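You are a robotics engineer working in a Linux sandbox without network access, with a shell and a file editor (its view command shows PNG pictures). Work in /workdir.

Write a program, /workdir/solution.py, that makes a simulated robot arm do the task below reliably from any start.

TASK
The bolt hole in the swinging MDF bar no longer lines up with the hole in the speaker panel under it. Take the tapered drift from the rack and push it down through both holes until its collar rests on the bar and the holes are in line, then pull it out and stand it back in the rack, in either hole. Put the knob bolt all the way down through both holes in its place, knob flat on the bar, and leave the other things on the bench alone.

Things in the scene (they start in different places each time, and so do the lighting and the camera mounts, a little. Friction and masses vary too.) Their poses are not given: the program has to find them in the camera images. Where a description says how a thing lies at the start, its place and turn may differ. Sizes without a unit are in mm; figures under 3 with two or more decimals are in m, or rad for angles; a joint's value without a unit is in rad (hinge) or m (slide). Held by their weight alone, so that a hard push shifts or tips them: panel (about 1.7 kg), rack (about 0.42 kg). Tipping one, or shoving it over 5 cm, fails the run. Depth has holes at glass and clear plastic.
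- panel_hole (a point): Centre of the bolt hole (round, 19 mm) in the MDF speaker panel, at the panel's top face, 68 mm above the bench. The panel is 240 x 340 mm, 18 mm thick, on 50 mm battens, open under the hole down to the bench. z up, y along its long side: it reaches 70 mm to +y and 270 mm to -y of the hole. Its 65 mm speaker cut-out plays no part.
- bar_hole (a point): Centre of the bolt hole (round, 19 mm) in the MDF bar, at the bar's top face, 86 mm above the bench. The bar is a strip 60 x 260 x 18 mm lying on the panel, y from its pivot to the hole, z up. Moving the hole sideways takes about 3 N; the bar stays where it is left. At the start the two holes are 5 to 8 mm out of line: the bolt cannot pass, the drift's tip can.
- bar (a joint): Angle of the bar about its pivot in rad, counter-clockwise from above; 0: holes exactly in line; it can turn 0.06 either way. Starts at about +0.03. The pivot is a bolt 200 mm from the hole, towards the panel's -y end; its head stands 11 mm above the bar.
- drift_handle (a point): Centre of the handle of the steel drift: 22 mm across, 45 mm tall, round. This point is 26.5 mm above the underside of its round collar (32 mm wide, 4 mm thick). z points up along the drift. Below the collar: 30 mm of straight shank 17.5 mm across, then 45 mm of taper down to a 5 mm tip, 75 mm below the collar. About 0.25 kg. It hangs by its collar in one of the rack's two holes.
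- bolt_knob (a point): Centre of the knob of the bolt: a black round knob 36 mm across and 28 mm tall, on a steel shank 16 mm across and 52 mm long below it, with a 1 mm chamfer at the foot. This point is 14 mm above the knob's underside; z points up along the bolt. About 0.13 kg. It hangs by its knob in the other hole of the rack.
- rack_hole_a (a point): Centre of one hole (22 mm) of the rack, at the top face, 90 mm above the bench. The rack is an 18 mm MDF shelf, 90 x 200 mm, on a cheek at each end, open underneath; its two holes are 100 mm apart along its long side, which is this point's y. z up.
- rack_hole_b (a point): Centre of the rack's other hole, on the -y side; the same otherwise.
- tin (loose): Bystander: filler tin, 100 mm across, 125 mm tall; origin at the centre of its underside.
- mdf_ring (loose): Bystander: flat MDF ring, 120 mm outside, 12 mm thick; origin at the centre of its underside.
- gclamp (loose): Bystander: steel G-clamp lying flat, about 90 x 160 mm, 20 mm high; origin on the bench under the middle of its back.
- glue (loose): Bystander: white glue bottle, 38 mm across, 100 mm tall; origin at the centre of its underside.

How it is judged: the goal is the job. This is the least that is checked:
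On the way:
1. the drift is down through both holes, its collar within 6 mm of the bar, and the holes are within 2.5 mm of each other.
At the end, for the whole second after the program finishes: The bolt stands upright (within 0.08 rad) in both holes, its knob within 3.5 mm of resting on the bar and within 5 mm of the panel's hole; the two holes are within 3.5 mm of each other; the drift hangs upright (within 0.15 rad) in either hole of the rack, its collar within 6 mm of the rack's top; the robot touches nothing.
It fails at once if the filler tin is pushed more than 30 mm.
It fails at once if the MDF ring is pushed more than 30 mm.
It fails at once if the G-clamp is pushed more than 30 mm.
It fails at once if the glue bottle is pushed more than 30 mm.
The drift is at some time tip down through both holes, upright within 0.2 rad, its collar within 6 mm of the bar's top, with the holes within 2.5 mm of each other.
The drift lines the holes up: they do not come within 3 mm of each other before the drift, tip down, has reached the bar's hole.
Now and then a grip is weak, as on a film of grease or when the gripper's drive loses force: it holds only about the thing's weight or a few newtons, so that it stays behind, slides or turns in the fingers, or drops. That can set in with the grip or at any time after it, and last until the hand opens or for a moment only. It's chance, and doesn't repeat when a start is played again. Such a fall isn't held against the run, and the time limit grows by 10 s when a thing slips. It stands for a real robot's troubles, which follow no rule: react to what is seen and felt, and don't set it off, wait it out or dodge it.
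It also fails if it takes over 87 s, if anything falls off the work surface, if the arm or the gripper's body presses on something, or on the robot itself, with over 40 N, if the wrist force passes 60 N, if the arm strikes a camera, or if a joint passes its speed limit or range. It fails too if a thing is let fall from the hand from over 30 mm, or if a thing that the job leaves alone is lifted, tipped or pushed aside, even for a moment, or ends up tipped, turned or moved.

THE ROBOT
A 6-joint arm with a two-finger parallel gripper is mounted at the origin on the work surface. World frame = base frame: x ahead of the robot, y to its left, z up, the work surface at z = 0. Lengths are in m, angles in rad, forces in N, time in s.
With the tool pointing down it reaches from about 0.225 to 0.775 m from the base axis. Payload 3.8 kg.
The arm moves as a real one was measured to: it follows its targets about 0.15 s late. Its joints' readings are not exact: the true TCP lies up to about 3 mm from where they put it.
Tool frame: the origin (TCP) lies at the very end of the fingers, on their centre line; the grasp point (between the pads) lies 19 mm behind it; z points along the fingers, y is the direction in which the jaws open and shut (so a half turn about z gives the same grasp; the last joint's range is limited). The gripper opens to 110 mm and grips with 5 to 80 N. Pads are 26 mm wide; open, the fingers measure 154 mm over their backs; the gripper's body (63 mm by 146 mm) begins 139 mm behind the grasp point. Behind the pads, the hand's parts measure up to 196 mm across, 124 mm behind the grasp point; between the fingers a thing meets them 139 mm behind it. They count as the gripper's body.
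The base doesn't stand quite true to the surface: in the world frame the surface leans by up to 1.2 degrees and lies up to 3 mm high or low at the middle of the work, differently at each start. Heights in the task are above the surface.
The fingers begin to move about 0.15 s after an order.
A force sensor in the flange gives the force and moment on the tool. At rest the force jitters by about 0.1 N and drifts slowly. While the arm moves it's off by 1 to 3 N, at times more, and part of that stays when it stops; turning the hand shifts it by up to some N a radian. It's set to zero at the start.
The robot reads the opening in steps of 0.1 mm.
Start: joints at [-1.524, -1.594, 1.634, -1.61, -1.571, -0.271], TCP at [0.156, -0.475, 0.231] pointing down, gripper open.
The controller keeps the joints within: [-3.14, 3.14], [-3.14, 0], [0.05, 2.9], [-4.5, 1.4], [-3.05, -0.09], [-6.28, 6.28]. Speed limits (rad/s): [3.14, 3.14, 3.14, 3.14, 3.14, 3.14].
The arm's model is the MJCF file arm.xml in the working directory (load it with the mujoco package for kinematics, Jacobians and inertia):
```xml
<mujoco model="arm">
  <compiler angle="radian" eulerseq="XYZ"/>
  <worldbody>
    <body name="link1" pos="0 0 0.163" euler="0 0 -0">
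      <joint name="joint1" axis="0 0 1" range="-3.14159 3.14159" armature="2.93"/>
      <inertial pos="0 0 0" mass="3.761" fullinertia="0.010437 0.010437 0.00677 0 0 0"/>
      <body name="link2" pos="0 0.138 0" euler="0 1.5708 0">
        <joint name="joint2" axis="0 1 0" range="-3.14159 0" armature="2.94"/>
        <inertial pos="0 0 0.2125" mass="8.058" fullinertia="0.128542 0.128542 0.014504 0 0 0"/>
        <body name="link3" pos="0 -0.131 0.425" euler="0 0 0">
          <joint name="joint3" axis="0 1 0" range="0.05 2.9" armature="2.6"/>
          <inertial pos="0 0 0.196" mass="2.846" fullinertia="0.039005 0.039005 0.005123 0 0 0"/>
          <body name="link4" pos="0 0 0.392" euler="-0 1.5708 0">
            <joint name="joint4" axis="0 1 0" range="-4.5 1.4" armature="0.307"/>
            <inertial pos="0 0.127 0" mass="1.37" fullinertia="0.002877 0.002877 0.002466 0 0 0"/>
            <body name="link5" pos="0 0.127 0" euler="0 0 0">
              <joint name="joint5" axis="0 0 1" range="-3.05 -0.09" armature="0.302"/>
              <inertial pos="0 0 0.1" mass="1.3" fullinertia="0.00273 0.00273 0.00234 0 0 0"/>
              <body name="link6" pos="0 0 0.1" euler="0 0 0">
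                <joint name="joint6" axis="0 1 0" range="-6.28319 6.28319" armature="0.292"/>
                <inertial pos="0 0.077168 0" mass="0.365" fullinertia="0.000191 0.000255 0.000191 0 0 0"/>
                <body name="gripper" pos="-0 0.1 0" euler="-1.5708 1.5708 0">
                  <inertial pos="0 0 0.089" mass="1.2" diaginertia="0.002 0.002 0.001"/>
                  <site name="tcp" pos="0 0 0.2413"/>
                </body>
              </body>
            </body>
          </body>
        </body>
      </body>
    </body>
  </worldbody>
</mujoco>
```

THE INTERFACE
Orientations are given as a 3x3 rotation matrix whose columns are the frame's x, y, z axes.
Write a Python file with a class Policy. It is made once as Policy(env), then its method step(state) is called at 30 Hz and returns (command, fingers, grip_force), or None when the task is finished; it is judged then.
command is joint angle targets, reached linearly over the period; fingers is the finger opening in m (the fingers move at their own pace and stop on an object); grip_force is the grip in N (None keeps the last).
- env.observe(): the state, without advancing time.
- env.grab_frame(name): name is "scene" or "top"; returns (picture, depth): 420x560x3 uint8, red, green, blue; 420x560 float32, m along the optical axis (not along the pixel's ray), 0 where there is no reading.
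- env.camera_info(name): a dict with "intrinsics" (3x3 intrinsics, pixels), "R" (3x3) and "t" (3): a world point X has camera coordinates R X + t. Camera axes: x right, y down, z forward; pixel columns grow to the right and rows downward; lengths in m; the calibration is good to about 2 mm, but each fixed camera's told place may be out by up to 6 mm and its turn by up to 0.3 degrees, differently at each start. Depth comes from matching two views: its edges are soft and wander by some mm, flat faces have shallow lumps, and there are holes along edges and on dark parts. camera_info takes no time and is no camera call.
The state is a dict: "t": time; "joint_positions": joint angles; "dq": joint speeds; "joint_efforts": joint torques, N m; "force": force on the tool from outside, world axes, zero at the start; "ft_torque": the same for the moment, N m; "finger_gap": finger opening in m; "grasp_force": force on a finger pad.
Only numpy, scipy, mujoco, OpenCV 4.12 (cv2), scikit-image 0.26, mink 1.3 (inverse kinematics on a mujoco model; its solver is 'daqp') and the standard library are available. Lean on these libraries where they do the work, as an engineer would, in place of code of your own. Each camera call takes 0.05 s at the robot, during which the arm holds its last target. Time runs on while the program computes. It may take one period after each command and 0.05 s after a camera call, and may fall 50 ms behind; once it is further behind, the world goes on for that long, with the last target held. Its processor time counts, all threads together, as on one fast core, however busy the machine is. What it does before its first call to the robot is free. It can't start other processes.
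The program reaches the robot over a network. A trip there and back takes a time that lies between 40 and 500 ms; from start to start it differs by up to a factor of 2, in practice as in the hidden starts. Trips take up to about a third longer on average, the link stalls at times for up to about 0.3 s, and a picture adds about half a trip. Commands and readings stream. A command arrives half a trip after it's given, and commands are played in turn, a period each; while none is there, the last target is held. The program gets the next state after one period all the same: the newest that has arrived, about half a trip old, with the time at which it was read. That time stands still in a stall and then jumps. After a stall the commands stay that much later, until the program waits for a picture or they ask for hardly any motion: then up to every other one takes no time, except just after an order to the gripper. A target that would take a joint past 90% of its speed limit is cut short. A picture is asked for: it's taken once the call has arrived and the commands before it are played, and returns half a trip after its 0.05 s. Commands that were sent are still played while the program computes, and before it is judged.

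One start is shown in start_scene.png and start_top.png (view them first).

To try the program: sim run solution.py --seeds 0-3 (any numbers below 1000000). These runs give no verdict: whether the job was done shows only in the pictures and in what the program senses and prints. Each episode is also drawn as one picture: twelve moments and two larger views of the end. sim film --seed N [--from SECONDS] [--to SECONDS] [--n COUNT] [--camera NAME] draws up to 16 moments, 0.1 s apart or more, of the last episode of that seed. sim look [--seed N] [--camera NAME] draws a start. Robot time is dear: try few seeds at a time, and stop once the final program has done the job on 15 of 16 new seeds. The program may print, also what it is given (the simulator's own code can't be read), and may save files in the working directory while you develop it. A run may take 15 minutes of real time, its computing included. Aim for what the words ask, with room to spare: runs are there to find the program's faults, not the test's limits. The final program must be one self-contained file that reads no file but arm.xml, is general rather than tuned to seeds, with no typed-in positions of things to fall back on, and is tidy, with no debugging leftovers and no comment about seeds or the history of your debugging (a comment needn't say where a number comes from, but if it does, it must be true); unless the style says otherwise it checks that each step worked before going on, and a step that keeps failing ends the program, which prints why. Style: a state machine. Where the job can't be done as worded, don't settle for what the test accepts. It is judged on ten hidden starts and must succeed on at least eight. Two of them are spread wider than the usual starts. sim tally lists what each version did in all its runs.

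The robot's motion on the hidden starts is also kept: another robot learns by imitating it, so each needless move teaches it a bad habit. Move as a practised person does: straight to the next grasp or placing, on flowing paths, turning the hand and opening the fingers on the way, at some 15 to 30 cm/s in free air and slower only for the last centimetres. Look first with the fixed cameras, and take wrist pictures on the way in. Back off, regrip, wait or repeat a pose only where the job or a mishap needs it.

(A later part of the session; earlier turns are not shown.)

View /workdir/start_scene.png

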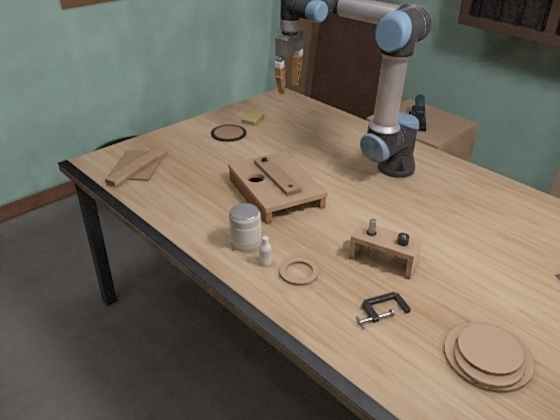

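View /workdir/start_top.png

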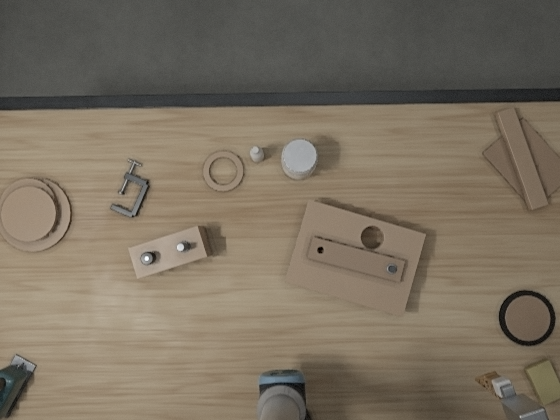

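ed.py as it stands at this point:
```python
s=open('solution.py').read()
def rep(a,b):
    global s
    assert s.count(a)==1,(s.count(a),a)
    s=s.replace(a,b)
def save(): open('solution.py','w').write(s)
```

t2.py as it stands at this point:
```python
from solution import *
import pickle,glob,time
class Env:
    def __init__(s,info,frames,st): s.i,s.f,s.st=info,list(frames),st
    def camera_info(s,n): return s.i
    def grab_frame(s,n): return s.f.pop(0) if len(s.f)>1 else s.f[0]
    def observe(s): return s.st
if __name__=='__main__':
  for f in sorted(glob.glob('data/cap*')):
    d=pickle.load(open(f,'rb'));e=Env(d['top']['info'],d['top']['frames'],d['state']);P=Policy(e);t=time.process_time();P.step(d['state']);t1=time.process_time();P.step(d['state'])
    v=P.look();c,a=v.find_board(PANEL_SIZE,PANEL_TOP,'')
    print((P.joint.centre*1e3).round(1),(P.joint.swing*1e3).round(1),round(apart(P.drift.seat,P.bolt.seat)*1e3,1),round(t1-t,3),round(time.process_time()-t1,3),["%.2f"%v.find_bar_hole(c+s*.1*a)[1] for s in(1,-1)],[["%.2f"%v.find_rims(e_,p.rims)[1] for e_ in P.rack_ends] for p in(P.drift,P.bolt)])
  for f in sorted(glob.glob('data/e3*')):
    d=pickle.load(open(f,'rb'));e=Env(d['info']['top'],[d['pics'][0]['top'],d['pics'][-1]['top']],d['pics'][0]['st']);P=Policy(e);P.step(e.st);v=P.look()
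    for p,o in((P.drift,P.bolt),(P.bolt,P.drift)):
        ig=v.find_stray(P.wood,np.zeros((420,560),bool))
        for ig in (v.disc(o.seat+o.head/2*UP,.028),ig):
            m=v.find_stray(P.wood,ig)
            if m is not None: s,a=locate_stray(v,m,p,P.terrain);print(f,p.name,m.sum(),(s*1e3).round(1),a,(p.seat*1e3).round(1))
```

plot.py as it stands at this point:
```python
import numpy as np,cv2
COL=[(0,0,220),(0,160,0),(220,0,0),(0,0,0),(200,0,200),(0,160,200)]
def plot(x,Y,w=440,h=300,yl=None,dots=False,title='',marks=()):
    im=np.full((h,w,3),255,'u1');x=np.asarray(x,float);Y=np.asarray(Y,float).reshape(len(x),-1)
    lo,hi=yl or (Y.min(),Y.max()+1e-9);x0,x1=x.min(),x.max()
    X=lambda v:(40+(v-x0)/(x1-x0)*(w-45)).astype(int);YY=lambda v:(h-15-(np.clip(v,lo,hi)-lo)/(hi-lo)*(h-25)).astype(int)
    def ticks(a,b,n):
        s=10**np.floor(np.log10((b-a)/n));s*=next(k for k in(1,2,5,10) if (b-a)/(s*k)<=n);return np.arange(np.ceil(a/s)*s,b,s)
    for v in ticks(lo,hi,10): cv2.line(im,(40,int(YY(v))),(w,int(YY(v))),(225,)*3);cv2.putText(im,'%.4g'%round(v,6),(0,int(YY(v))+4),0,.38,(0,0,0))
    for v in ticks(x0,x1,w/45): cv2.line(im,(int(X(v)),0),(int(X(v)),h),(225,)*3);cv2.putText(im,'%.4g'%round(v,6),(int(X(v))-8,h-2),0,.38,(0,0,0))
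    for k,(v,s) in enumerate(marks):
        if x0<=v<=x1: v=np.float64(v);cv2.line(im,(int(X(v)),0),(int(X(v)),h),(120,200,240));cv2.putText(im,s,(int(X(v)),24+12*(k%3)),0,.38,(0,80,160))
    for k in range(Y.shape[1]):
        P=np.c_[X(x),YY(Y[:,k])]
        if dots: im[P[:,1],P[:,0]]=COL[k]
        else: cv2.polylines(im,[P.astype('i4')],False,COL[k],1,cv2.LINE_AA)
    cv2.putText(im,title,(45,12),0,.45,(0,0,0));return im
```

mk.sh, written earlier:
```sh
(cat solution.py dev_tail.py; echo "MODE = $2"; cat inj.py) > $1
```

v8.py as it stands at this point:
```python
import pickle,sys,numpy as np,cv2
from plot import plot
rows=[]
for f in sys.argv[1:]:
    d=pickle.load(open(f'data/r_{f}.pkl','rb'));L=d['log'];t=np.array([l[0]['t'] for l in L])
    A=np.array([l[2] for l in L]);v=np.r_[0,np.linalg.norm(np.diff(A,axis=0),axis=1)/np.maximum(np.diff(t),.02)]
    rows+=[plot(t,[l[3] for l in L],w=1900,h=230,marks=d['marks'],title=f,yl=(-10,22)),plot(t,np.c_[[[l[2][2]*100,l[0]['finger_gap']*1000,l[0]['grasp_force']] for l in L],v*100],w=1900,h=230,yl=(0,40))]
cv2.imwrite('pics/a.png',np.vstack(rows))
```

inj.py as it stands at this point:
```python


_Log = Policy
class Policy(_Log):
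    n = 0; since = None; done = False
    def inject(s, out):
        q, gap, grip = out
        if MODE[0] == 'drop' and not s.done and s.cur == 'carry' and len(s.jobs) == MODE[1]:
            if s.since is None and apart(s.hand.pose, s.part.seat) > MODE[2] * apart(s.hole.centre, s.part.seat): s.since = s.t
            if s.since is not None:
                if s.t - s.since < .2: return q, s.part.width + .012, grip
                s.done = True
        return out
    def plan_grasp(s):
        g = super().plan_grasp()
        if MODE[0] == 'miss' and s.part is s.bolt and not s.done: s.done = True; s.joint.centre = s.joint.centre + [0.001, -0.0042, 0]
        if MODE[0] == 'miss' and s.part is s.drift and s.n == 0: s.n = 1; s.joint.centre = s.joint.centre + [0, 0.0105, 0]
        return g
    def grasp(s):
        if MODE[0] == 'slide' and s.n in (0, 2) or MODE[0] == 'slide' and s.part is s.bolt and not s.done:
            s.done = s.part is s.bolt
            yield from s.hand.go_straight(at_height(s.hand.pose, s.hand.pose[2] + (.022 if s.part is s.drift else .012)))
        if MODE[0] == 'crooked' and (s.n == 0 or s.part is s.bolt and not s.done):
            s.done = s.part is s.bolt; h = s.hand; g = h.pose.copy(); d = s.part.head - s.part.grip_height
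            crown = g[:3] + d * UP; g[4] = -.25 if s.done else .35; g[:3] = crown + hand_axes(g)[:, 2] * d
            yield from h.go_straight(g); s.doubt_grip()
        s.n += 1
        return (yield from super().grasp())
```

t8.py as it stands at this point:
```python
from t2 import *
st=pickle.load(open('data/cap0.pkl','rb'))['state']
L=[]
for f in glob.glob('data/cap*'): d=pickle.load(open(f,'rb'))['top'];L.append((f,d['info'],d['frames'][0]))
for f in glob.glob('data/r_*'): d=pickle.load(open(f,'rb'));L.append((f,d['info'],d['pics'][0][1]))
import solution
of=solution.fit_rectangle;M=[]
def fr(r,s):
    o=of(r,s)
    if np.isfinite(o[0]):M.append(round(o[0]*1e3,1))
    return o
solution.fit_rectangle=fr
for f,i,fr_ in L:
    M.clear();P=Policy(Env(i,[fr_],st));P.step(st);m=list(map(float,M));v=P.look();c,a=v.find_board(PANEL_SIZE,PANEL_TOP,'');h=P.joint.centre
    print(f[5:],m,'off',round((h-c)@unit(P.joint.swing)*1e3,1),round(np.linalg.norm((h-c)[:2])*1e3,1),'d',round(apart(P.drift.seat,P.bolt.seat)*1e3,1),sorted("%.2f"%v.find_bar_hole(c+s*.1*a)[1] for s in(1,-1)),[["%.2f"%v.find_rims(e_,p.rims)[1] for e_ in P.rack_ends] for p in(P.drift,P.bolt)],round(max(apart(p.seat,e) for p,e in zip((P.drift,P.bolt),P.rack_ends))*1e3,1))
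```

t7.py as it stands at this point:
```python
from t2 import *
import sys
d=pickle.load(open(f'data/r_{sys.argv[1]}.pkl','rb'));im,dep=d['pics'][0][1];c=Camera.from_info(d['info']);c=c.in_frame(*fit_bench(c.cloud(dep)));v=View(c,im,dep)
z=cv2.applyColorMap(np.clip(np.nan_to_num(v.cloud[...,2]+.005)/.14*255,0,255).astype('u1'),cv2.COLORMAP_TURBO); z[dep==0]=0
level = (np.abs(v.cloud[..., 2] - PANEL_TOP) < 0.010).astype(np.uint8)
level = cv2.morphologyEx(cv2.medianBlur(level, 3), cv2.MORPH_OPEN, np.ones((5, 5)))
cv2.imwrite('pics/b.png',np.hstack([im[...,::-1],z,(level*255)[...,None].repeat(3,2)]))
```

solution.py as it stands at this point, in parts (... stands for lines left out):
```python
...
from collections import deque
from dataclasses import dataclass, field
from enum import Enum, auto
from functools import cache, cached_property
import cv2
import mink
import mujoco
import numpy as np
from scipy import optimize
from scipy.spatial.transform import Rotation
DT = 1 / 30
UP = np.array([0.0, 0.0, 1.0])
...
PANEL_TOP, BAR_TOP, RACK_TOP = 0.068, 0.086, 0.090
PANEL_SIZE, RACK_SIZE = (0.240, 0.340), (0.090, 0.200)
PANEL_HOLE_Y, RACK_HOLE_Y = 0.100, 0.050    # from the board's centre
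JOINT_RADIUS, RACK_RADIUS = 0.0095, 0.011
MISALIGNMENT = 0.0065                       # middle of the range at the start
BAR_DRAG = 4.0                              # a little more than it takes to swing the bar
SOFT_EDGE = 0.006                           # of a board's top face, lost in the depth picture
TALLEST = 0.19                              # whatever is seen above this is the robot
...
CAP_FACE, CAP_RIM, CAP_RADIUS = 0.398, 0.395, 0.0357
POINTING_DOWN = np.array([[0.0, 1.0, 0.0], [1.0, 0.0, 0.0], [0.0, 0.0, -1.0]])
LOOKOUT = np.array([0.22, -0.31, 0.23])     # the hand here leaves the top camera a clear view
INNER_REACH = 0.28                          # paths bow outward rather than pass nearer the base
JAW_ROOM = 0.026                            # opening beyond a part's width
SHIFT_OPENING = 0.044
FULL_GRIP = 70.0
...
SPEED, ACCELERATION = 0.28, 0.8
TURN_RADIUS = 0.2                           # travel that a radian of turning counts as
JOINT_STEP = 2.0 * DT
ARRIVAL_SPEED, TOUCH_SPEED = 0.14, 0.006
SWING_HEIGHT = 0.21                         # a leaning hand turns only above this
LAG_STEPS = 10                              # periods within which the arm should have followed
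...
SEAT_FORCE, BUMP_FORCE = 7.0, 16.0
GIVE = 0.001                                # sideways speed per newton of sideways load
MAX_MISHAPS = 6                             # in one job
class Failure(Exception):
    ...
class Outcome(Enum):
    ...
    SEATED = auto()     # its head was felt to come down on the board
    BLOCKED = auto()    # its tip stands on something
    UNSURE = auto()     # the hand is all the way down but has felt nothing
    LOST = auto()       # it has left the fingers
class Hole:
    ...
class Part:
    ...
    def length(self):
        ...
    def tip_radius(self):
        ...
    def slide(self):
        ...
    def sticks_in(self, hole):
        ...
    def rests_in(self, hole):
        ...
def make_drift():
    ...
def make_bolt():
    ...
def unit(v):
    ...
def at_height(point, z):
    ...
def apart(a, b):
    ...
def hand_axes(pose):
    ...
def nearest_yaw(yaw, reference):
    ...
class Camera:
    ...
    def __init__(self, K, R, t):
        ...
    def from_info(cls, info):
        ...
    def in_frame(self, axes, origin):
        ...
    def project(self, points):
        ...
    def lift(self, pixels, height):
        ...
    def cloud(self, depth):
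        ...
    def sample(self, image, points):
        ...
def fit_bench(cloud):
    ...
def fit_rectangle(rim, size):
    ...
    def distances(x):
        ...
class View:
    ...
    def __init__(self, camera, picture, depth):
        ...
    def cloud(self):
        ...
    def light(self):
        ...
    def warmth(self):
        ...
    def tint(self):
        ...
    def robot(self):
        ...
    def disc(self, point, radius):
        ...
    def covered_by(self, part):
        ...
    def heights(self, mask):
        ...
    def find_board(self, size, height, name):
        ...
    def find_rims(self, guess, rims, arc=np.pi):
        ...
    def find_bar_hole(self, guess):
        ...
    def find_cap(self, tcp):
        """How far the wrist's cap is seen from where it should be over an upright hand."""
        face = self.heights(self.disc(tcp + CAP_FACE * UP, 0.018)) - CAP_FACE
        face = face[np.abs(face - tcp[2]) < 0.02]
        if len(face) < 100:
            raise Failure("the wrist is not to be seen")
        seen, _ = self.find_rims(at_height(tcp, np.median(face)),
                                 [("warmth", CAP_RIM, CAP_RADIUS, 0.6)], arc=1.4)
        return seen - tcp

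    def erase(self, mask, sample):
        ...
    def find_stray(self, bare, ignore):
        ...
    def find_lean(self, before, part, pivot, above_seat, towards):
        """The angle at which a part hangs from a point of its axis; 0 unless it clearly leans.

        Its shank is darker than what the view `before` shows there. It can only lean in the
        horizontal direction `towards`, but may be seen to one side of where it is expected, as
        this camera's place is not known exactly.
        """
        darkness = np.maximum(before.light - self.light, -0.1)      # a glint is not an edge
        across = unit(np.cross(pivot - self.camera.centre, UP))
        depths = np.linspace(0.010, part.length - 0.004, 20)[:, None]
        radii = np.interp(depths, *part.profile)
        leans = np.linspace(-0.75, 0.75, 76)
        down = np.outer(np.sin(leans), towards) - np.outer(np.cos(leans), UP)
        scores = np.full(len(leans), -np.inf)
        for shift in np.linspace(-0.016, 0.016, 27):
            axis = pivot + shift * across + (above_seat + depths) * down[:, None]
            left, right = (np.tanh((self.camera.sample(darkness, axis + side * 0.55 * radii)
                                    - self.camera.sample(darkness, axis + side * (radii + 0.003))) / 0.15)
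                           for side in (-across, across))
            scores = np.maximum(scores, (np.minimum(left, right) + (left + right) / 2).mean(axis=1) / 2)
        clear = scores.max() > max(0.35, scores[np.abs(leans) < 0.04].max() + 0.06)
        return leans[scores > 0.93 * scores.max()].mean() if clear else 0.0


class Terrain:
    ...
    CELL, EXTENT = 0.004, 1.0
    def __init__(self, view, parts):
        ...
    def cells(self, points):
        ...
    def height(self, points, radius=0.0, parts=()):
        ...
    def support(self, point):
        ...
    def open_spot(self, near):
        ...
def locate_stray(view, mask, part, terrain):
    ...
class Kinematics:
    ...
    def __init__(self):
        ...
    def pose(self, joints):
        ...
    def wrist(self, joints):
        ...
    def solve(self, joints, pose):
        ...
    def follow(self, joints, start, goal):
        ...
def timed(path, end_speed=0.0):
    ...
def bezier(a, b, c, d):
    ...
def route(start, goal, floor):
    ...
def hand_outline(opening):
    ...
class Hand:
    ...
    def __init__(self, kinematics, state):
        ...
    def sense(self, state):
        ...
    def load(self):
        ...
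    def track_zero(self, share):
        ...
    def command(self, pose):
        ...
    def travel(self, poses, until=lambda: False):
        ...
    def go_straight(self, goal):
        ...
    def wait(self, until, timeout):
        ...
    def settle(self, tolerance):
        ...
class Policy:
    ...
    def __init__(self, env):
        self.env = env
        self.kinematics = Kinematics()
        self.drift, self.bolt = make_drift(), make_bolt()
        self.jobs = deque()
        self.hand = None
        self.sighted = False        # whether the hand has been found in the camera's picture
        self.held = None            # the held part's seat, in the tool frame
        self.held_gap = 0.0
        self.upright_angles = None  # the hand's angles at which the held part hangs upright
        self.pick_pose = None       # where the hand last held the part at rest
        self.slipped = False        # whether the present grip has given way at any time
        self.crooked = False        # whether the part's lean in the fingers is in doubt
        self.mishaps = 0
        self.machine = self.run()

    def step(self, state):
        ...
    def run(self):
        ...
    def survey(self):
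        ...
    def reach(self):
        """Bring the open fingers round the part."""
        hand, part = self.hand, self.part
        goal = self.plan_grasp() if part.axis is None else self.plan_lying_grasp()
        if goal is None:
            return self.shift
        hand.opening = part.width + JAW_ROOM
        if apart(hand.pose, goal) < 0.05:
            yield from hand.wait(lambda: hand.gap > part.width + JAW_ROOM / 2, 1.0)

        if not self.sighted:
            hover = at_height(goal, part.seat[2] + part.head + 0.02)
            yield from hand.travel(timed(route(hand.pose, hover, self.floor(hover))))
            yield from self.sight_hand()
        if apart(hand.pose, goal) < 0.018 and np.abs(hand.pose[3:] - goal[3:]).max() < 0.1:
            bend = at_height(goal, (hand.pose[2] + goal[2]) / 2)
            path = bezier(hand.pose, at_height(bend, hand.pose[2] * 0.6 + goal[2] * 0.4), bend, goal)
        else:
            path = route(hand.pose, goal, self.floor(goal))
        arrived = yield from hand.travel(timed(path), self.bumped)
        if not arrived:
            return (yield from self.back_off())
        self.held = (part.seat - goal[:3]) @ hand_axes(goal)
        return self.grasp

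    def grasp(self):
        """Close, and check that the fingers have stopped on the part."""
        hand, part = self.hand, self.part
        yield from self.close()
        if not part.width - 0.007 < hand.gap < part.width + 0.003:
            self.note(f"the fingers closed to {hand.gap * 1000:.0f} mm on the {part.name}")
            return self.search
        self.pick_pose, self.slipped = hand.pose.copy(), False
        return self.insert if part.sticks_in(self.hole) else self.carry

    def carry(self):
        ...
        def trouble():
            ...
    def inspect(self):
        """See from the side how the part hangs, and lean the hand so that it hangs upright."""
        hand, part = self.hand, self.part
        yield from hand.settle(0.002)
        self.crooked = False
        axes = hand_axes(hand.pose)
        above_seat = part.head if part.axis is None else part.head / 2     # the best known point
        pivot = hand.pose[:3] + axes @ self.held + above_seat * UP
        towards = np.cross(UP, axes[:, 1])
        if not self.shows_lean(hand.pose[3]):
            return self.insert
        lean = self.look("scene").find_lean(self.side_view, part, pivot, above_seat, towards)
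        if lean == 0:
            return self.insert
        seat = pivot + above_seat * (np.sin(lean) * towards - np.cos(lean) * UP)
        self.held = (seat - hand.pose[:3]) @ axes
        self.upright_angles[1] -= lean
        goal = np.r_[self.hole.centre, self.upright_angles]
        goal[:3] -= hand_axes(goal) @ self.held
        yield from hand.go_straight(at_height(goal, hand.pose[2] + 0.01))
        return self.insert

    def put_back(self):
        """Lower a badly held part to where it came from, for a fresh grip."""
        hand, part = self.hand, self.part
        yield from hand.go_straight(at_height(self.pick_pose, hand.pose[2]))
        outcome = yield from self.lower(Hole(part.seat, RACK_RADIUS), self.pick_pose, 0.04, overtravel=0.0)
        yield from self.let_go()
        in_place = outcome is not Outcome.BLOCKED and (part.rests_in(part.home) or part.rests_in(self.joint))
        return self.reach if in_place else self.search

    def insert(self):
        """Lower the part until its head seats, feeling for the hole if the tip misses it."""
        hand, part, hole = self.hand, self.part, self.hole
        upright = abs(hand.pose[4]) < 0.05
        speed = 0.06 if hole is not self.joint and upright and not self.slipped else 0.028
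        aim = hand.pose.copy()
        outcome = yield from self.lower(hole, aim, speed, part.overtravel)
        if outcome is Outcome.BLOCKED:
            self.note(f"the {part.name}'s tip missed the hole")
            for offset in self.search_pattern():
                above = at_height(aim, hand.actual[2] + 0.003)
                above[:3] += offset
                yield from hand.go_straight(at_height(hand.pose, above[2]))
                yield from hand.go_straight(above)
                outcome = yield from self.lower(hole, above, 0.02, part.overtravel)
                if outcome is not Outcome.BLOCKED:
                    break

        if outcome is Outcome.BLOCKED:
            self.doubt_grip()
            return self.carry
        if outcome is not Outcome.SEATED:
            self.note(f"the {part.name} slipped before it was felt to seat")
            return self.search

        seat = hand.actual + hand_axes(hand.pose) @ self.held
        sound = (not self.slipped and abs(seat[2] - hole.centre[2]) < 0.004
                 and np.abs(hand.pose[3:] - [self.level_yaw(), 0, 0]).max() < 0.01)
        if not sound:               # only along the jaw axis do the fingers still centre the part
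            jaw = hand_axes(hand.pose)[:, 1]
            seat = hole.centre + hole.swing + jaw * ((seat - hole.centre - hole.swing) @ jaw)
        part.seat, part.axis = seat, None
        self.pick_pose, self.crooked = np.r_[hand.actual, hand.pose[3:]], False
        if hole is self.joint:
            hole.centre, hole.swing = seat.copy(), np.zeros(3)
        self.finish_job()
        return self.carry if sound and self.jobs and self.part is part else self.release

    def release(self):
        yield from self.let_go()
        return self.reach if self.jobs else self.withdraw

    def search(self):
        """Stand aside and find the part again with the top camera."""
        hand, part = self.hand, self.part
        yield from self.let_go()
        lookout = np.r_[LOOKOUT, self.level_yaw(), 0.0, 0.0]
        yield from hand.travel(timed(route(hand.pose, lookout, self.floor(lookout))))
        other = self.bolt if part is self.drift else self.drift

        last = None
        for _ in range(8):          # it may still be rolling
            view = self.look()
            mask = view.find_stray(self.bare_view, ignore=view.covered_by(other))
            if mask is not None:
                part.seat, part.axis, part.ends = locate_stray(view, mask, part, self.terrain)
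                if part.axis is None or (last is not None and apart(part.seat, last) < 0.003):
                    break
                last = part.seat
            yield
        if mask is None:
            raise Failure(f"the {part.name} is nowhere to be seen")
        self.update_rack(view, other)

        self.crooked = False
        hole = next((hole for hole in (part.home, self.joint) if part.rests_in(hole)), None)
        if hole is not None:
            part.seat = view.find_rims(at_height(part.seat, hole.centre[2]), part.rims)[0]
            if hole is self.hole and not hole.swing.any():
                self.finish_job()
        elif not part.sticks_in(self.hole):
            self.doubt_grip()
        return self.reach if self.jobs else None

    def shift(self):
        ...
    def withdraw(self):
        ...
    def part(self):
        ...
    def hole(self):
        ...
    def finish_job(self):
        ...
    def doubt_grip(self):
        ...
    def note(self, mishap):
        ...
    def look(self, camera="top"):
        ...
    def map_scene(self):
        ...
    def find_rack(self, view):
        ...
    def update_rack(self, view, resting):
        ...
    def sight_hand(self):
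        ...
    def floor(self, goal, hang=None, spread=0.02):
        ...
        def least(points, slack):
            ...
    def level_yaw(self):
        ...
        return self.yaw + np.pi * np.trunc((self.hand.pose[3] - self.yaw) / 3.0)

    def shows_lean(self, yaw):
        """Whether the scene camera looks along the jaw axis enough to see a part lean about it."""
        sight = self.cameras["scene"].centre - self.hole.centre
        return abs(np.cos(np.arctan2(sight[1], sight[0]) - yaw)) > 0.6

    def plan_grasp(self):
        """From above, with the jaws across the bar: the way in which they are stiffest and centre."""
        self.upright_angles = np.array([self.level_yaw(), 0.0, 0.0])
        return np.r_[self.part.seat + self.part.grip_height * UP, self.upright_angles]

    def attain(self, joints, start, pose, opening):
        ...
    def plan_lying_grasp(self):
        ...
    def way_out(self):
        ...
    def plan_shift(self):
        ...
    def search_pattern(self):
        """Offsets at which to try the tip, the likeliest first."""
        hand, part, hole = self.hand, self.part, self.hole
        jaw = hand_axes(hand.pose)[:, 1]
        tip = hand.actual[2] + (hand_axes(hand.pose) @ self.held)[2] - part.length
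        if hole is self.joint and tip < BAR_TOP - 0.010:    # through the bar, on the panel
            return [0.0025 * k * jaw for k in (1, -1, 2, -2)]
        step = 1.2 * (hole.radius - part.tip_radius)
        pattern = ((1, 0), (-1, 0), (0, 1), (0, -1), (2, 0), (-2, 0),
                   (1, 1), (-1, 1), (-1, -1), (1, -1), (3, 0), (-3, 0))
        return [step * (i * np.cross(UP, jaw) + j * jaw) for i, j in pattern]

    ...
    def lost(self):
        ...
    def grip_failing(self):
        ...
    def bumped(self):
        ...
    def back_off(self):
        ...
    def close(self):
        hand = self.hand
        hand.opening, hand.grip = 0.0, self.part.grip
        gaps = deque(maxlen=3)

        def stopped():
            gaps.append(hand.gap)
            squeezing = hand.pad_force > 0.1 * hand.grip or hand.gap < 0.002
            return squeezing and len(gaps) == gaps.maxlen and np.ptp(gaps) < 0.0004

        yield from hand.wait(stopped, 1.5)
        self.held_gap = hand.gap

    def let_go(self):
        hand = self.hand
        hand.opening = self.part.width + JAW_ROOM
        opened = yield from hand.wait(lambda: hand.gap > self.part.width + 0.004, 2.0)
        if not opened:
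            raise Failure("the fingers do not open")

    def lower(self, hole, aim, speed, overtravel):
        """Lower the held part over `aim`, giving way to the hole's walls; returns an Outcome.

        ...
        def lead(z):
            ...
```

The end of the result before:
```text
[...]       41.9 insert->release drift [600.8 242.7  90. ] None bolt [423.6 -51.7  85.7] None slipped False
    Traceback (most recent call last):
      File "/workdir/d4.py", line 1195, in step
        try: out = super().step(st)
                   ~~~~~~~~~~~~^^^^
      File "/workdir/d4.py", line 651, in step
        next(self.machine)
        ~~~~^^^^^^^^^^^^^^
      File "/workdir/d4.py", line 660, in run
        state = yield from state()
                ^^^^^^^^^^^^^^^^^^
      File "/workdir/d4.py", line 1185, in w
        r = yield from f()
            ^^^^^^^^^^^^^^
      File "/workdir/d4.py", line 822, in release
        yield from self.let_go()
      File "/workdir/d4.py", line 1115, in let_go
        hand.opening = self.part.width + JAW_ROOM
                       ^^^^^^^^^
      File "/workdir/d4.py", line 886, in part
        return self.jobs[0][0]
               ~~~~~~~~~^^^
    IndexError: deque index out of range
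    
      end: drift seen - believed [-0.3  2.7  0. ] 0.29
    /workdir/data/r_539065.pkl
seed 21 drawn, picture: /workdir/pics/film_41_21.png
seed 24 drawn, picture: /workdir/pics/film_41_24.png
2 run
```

```bash
cd /workdir; python - <<'E'
from ed import *
rep('''    def let_go(self):
        hand = self.hand
        hand.opening = self.part.width + JAW_ROOM
        opened = yield from hand.wait(lambda: hand.gap > self.part.width + 0.004, 2.0)
''','''    def let_go(self, width):
        hand = self.hand
        hand.opening = width + JAW_ROOM
        opened = yield from hand.wait(lambda: hand.gap > width + 0.004, 2.0)
''')
rep("        yield from self.let_go()\n        return self.reach if self.jobs","        yield from self.let_go(self.hand.gap)\n        return self.reach if self.jobs")
import ed; ed.s=ed.s.replace("self.let_go()","self.let_go(part.width)");save()
import pickle
for f,a,b in(('751769',4.4,9.6),('549116',19.5,25)):
    prev=None
    d=pickle.load(open(f'data/r_{f}.pkl','rb'))
    print([(round(t,2),n) for t,n in d['marks'] if a<t<b])
    for l in d['log']:
        k=(round(l[0]['finger_gap']*1e3,1),round(l[0]['grasp_force']))
        if a<l[0]['t']<b and k!=prev: print(round(l[0]['t'],2),k,round(l[2][2]*1e3),end=' | ')
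        prev=k
    print()
E
python v8.py 751769 549116
```

View /workdir/pics/a.png

```text
[(4.47, 'grasp'), (5.03, 'carry'), (5.73, 'put_back'), (6.2, 'reach'), (6.97, 'grasp'), (7.47, 'carry'), (8.13, 'put_back'), (8.53, 'reach'), (9.33, 'grasp')]
4.67 (47.5, 0) 101 | 4.69 (43.2, 0) 101 | 4.97 (18.8, 25) 100 | 5.0 (19.0, 24) 100 | 5.42 (18.8, 24) 104 | 5.5 (18.7, 24) 110 | 5.53 (18.5, 24) 114 | 5.57 (18.1, 24) 120 | 5.6 (17.6, 24) 125 | 5.63 (16.5, 24) 132 | 5.67 (13.5, 24) 140 | 5.7 (6.7, 0) 148 | 5.73 (3.3, 0) 157 | 5.76 (2.0, 0) 163 | 5.8 (0.9, 0) 174 | 5.83 (0.5, 0) 182 | 6.1 (5.2, 0) 208 | 6.13 (14.6, 0) 209 | 6.16 (23.3, 0) 209 | 6.2 (37.1, 0) 209 | 6.23 (42.7, 0) 209 | 6.26 (44.8, 0) 209 | 6.3 (46.6, 0) 209 | 6.33 (47.4, 0) 209 | 6.36 (47.6, 0) 209 | 6.39 (47.9, 0) 209 | 6.47 (48.0, 0) 209 | 7.3 (43.2, 0) 101 | 7.33 (33.7, 0) 101 | 7.37 (22.1, 3) 100 | 7.4 (18.8, 25) 100 | 7.9 (18.6, 25) 110 | 7.93 (18.4, 25) 114 | 7.97 (18.1, 25) 119 | 8.0 (17.5, 25) 125 | 8.03 (16.4, 25) 132 | 8.07 (13.4, 25) 140 | 8.1 (6.6, 0) 148 | 8.13 (3.2, 0) 157 | 8.16 (2.0, 0) 163 | 8.2 (0.7, 0) 174 | 8.23 (0.5, 0) 181 | 8.47 (5.2, 0) 201 | 8.5 (14.6, 0) 202 | 8.53 (26.4, 0) 202 | 8.56 (35.0, 0) 202 | 8.6 (42.7, 0) 202 | 8.63 (45.3, 0) 202 | 8.67 (46.6, 0) 202 | 8.7 (47.4, 0) 202 | 8.73 (47.6, 0) 202 | 8.77 (47.9, 0) 202 | 8.83 (48.0, 0) 202 | 
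[(19.66, 'grasp'), (20.07, 'carry'), (20.36, 'put_back'), (21.67, 'reach'), (21.73, 'grasp'), (22.13, 'carry'), (22.57, 'put_back'), (24.06, 'reach'), (24.27, 'grasp'), (24.66, 'carry')]
19.9 (57.2, 0) 97 | 19.93 (47.7, 0) 97 | 19.97 (36.1, 1) 96 | 20.0 (33.5, 20) 96 | 20.17 (33.0, 15) 96 | 20.2 (33.6, 10) 96 | 20.23 (33.7, 9) 97 | 20.33 (33.6, 9) 100 | 20.36 (33.5, 9) 101 | 20.4 (33.2, 9) 103 | 20.43 (33.1, 9) 105 | 20.47 (33.0, 9) 106 | 20.5 (32.9, 9) 106 | 20.62 (33.0, 9) 106 | 20.66 (33.1, 9) 105 | 20.73 (33.2, 9) 104 | 20.77 (33.4, 9) 103 | 20.83 (33.5, 9) 101 | 20.93 (33.6, 9) 100 | 21.13 (33.7, 9) 98 | 21.5 (33.9, 9) 96 | 21.62 (36.8, 0) 96 | 21.67 (48.0, 0) 96 | 21.7 (55.1, 0) 96 | 21.73 (58.5, 0) 96 | 21.77 (60.3, 0) 96 | 21.79 (61.0, 0) 96 | 21.82 (61.5, 0) 96 | 21.87 (61.8, 0) 96 | 21.9 (61.9, 0) 96 | 21.93 (62.0, 0) 96 | 21.96 (58.9, 0) 96 | 21.99 (50.3, 0) 96 | 22.03 (36.1, 0) 96 | 22.07 (32.6, 20) 96 | 22.37 (33.0, 16) 98 | 22.4 (33.5, 11) 100 | 22.43 (33.4, 10) 103 | 22.47 (32.1, 20) 106 | 24.02 (35.2, 1) 102 | 24.06 (43.6, 0) 102 | 24.1 (54.2, 0) 101 | 24.13 (58.2, 0) 101 | 24.17 (60.1, 0) 101 | 24.2 (61.0, 0) 101 | 24.23 (61.5, 0) 101 | 24.27 (61.8, 0) 101 | 24.3 (61.9, 0) 100 | 24.33 (62.0, 0) 100 | 24.5 (57.2, 0) 96 | 24.52 (50.5, 0) 96 | 24.56 (39.1, 0) 96 | 24.6 (32.6, 20) 96 |
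```

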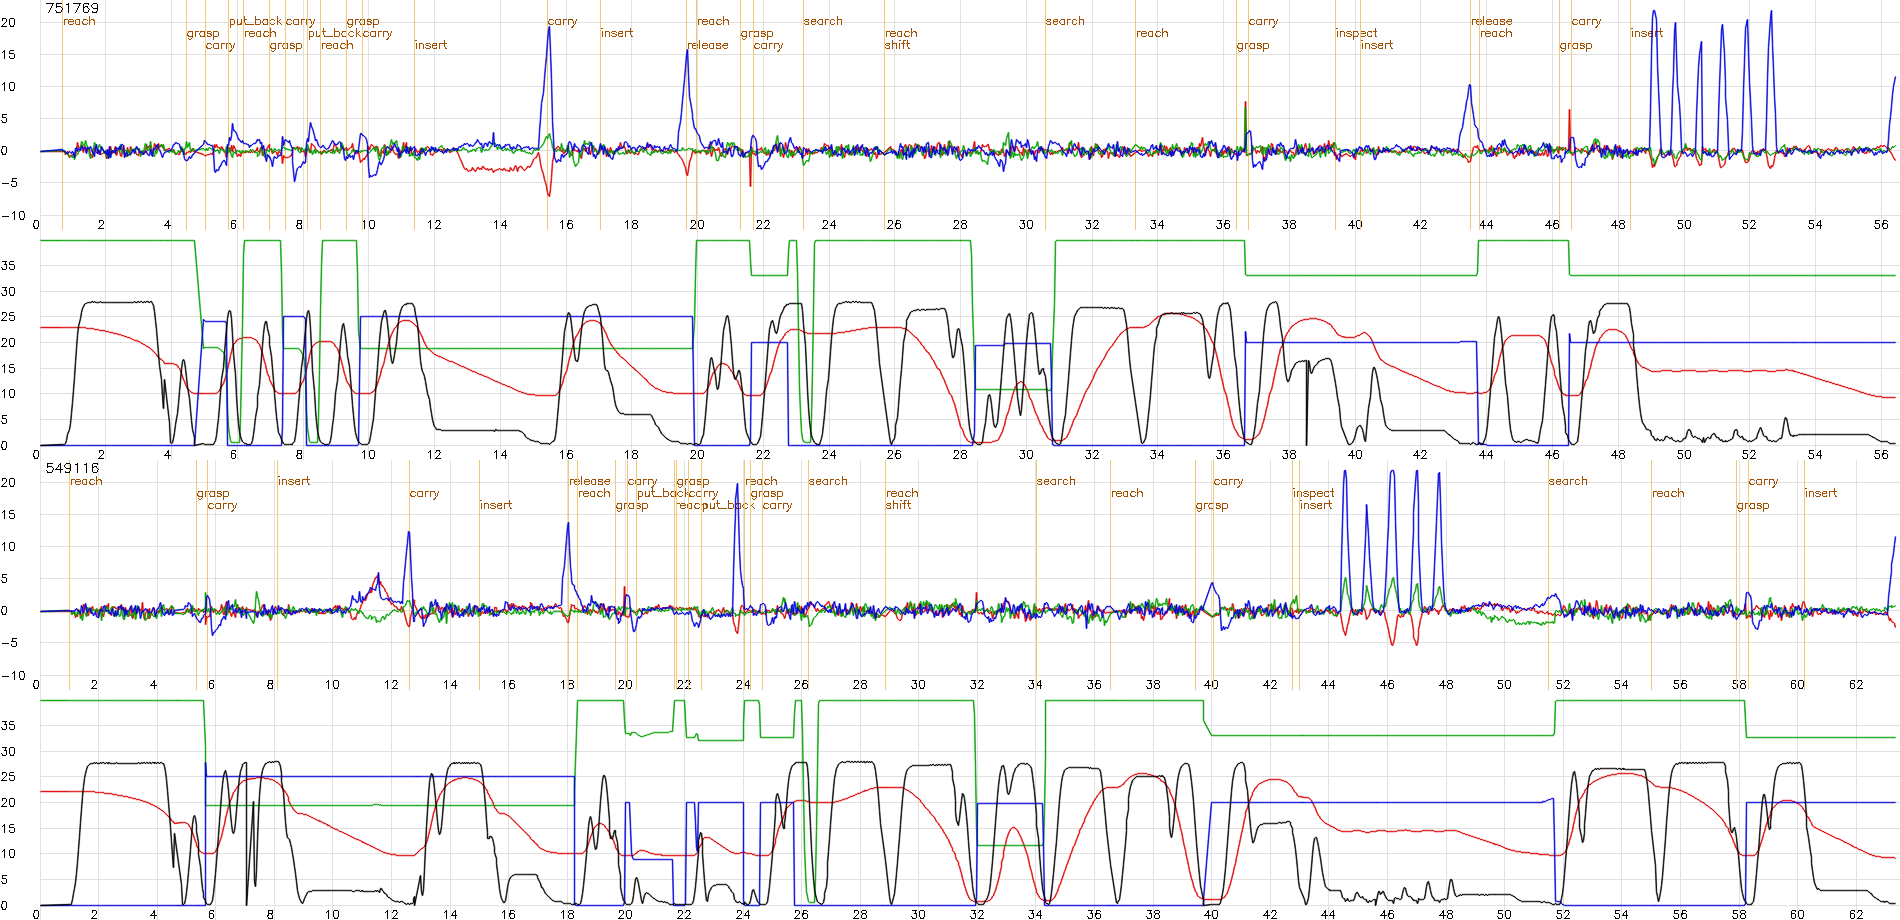

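```bash
cd /workdir; python - <<'E'
from ed import *
rep('''            hover = at_height(goal, part.seat[2] + part.head + 0.02)
''','''            hover = self.plan_sighting(goal)
''')
rep('''    def plan_grasp(self):''','''    def plan_sighting(self, goal):
        """A pose just above the part, or as near it as keeps the wrist in the top camera's picture."""
        camera = self.cameras["top"]
        size = np.array(self.bare_view.depth.shape[::-1])
        hover = at_height(goal, self.part.seat[2] + self.part.head + 0.02)
        while (np.abs(camera.project(hover[:3] + CAP_RIM * UP) - size / 2) > size / 2 - 36).any():
            hover[:2] += 0.005 * unit(camera.centre[:2] - hover[:2])
        return hover

    def plan_grasp(self):''')
rep('''        if len(face) < 100:
            raise Failure("the wrist is not to be seen")
        seen, _ = self.find_rims(at_height(tcp, np.median(face)),
                                 [("warmth", CAP_RIM, CAP_RADIUS, 0.6)], arc=1.4)
        return seen - tcp
''','''        if len(face) >= 100:
            seen, match = self.find_rims(at_height(tcp, np.median(face)),
                                         [("warmth", CAP_RIM, CAP_RADIUS, 0.6)], arc=1.4)
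            if match > 0.1:
                return seen - tcp
        raise Failure("the wrist is not to be seen")
''')
rep("step = 1.2 * (hole.radius","step = 1.5 * (hole.radius")
rep("((1, 0), (-1, 0), (0, 1), (0, -1), (2, 0), (-2, 0),\n                   (1, 1), (-1, 1), (-1, -1), (1, -1), (3, 0), (-3, 0))","((1, 0), (-1, 0), (-2, 0), (2, 0), (0, 1), (0, -1),\n                   (1, -1), (1, 1), (-1, 1), (-1, -1), (-3, 0), (3, 0))")
rep(".max() + 0.06)",".max() + 0.03)")
rep("hand.opening, hand.grip = 0.0, self.part.grip\n","hand.opening = 0.0\n        hand.grip = self.part.grip if self.part.axis is None else FULL_GRIP    # lying, it would droop\n")
rep("hand.pad_force > 0.1 * hand.grip","hand.pad_force > 2.0")
rep("if not part.width - 0.007 < hand.gap","if not part.width - 0.009 < hand.gap")
rep('''        self.crooked = False
        hole = next((hole for hole in (part.home, self.joint) if part.rests_in(hole)), None)
''','''        hole = next((hole for hole in (part.home, self.joint) if part.rests_in(hole)), None)
        self.crooked = hole is None
''')
rep("sound = (not self.slipped and abs(","sound = (not self.slipped and not self.crooked and abs(")
save()
s=open('inj.py').read()
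s=s.replace("        return out\n","""        if MODE[0] == 'inhole' and s.cur == 'insert' and s.hole is s.joint and s.part.name not in s.seen:
            if s.since is None and s.hand.pose[2] < BAR_TOP + s.part.length + s.part.grip_height - MODE[1]: s.since = s.t
            if s.since is not None:
                if s.t - s.since < .25: return q, s.part.width + .008, grip
                s.since = None; s.seen = s.seen + (s.part.name,)
        return out
""").replace("n = 0;","n = 0; seen = ();")
open('inj.py','w').write(s)
E
cat > t10.py <<'E'
from t2 import *
st=pickle.load(open('data/cap0.pkl','rb'))['state']
for f in sorted(glob.glob('data/r_*')):
    d=pickle.load(open(f,'rb'))
    if len(d['pics'])<3 or d['pics'][1][0]!='scene': continue
    e=Env(d['info'],[d['pics'][0][1],d['pics'][0][1],d['pics'][2][1]],st);P=Policy(e);P.step(st);v=P.look();g=P.plan_grasp();h=P.plan_sighting(g);tcp=at_height(g[:3],h[2])
    sh=v.find_cap(tcp);print(f,(g[:2]*1e3).round(),((h-g)[:2]*1e3).round(),(sh*1e3).round(1),'%.2f'%v.find_rims(tcp+sh,[("warmth", CAP_RIM, CAP_RADIUS, 0.6)], arc=1.4)[1])
E
python t10.py; sh mk.sh d1.py "('inhole',.012)"; sh mk.sh d3.py "('drop',1,.3)"; sim run d1.py --seeds 27-28; sim run d3.py --seeds 29
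```

```text
data/r_243329.pkl [534.  60.] [0. 0.] [3.3 2.4 2.6] 0.16
data/r_273788.pkl [522. 138.] [0. 0.] [-7.8 -2.4 -5.6] 0.20
data/r_432331.pkl [467. 386.] [0. 0.] [ 2.1 -1.2 -5.8] 0.20
data/r_438665.pkl [534.  60.] [0. 0.] [3.3 2.7 2.6] 0.15
data/r_454804.pkl [541. 287.] [0. 0.] [ 0.  -9.6  2.6] 0.23
data/r_517711.pkl [455. 129.] [0. 0.] [-4.5  2.7 -2.9] 0.17
data/r_529753.pkl [447. 176.] [0. 0.] [-0.6 -2.1 -5.9] 0.23
data/r_539065.pkl [600. 243.] [0. 0.] [-6.3  3.3 -4.8] 0.23
data/r_549116.pkl [541. 287.] [0. 0.] [ 0.  -9.6  2.2] 0.23
data/r_585745.pkl [594.  94.] [0. 0.] [-4.8 -5.4  0.3] 0.22
data/r_599126.pkl [600. 243.] [0. 0.] [-6.   3.  -4.8] 0.23
data/r_659269.pkl [497. 167.] [0. 0.] [-1.5 -7.2  4.2] 0.22
data/r_751769.pkl [594.  94.] [0. 0.] [-4.2 -5.4  0.4] 0.22
data/r_952823.pkl [593. 108.] [0. 0.] [-5.4 -3.3 -9.1] 0.19
seed 27: ran (28.46 s, 1.09 s of it while the program computed)
  peaks (forces smoothed over 0.04 s; joint_speed as a share of its limit): {'wrist_N': 14.37, 'joint_speed': 0.27}
  printed:
      joint [ 560.3 -222.8   86. ] [ 6.4 -0.9  0. ] drift [578.8 109.1  90. ] bolt [565.8   8.8  90. ]
    Recovering: the drift slipped before it was felt to seat.
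      9.6 insert->search drift [578.8 109.1  90. ] None bolt [565.8   8.8  90. ] None slipped True
      11.7 search->reach drift [ 566.6 -224.1   86. ] None bolt [566.1   8.8  90. ] None slipped True
      14.6 insert->carry drift [ 566.6 -224.2   85.9] None bolt [566.1   8.8  90. ] None slipped False
      19.3 insert->release drift [579.3 109.1  91.8] None bolt [566.1   8.8  90. ] None slipped False
    Recovering: the bolt slipped before it was felt to seat.
      24.3 insert->search drift [579.3 109.1  91.8] None bolt [566.1   8.8  90. ] None slipped True
      26.4 search->None drift [580.  109.7  90. ] None bolt [ 567.2 -223.6   85.9] None slipped True
    Done: the bolt is in the joint and the drift is in the rack.
      end: drift seen - believed [-0.3  0.   0. ] 0.41
    /workdir/data/r_868489.pkl
seed 28: ran (35.82 s, 1.44 s of it while the program computed)
  peaks (forces smoothed over 0.04 s; joint_speed as a share of its limit): {'wrist_N': 21.96, 'joint_speed': 0.37}
  printed:
      joint [ 553.5 -141.    86. ] [ 6.2 -2.   0. ] drift [424.5 325.4  90. ] bolt [423.3 423.   90. ]
    Recovering: the drift slipped before it was felt to seat.
      10.5 insert->search drift [424.5 325.4  90. ] None bolt [423.3 423.   90. ] None slipped True
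      12.6 search->reach drift [ 558.5 -143.5   86. ] None bolt [421.8 423.6  90. ] None slipped True
      15.6 insert->carry drift [ 559.6 -143.9   85.8] None bolt [421.8 423.6  90. ] None slipped False
      24.2 insert->release drift [424.8 325.3  90. ] None bolt [421.8 423.6  90. ] None slipped True
    Recovering: the bolt's tip missed the hole.
    Recovering: the bolt slipped before it was felt to seat.
      31.9 insert->search drift [424.8 325.3  90. ] None bolt [421.8 423.6  90. ] None slipped True
      34.1 search->None drift [420.9 325.1  90. ] None bolt [ 558.6 -143.1   85.8] None slipped True
    Done: the bolt is in the joint and the drift is in the rack.
      end: drift seen - believed [ 0.3 -0.3  0. ] 0.36
    /workdir/data/r_803599.pkl
seed 27 drawn, picture: /workdir/pics/film_43_27.png
seed 28 drawn, picture: /workdir/pics/film_43_28.png
2 run
seed 29: ran (23.36 s)
  peaks (forces smoothed over 0.04 s; joint_speed as a share of its limit): {'wrist_N': 11.91, 'joint_speed': 0.3}
  printed:
      joint [ 558.9 -106.6   86. ] [ 6.4 -1.1  0. ] drift [542.5 199.6  90. ] bolt [515.5 104.   90. ]
      11.2 insert->carry drift [ 565.4 -110.    86.1] None bolt [515.5 104.   90. ] None slipped False
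      15.8 insert->release drift [543.  199.7  90. ] None bolt [515.5 104.   90. ] None slipped False
    Recovering: the bolt fell on the way.
      21.9 search->reach drift [540.4 199.3  90. ] None bolt [574.3 -12.3  18. ] [ 0.9974416  -0.07148601  0.        ] slipped True
    Recovering: the bolt lies where it can't be stood up.
    Stopped in 'shift': the fallen bolt lies where the hand can't take it.
    /workdir/data/r_413610.pkl
seed 29 drawn, picture: /workdir/pics/film_44_29.png
1 run
```

```bash
cd /workdir; sed -i 's/if match > 0.1:/if match > 0.05:/' solution.py; cat > t11.py <<'E'
from t2 import *
from plot import plot
from scipy import ndimage as ndi
st=pickle.load(open('data/cap0.pkl','rb'))['state']
T={'432331':-2.8,'659269':-1.2,'751769':2.7,'454804':-1.9,'273788':.4,'803599':-3.9,'413610':-2.6,'438665':1.1,'539065':-.3,'868489':.7}
rows=[]
for f,err in T.items():
    d=pickle.load(open(f'data/r_{f}.pkl','rb'))
    e=Env(d['info'],[d['pics'][0][1],d['pics'][0][1],d['pics'][2][1]],st);P=Policy(e);P.step(st);v=P.look();g=P.plan_grasp();h=P.plan_sighting(g);tcp=at_height(g[:3],h[2])
    sh=v.find_cap(tcp);c=tcp+sh+CAP_RIM*UP
    alt=[(v.find_rims(tcp+sh,[("warmth", CAP_RIM, CAP_RADIUS, 0.6)], arc=a)[0]-tcp-sh)[:2]*1e3 for a in(.9,1.15,1.7)]
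    print(f,(g[:2]*1e3).round(),'err',err,np.round(alt,1).tolist())
    x,y=np.meshgrid(np.linspace(.06,-.06,360),np.linspace(.06,-.06,360),indexing='ij')
    im=v.camera.sample(d['pics'][2][1][0],c+np.dstack([x,y,0*x]))[...,::-1].copy();im=cv2.convertScaleAbs(im,alpha=1.4)
    for a in np.linspace(0,6.28,50): cv2.circle(im,(int(179.5+107*np.cos(a)),int(179.5+107*np.sin(a))),1,(0,0,255),-1)
    cv2.putText(im,f'{err} y={g[1]:.2f}',(5,20),0,.6,(255,255,255));rows.append((g[1],im))
rows=[r[1] for r in sorted(rows,key=lambda r:r[0])]
cv2.imwrite('pics/b.png',np.vstack([np.hstack(rows[:5]),np.hstack(rows[5:])]))
E
python t11.py
```

View /workdir/pics/b.png

```text
432331 [467. 386.] err -2.8 [[0.3, 0.3], [0.3, 0.3], [-0.6, 0.3]]
659269 [497. 167.] err -1.2 [[-0.6, 0.0], [-0.3, 0.0], [-0.3, 0.0]]
751769 [594.  94.] err 2.7 [[-0.3, -0.3], [0.3, -0.6], [-0.9, 0.0]]
454804 [541. 287.] err -1.9 [[0.0, -0.3], [0.0, -0.3], [0.3, 0.0]]
273788 [522. 138.] err 0.4 [[-0.6, -0.3], [0.3, 0.0], [-0.3, -0.3]]
803599 [424. 325.] err -3.9 [[0.3, 0.0], [0.0, -0.3], [0.3, 0.0]]
413610 [543. 200.] err -2.6 [[-0.3, 0.0], [0.0, 0.0], [0.6, 0.0]]
438665 [534.  60.] err 1.1 [[0.0, -0.3], [-0.9, -0.3], [0.3, 0.0]]
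539065 [600. 243.] err -0.3 [[-0.3, 0.0], [0.0, -0.3], [0.0, -0.3]]
868489 [579. 109.] err 0.7 [[0.6, -0.3], [-0.3, -0.3], [0.0, 0.3]]
```

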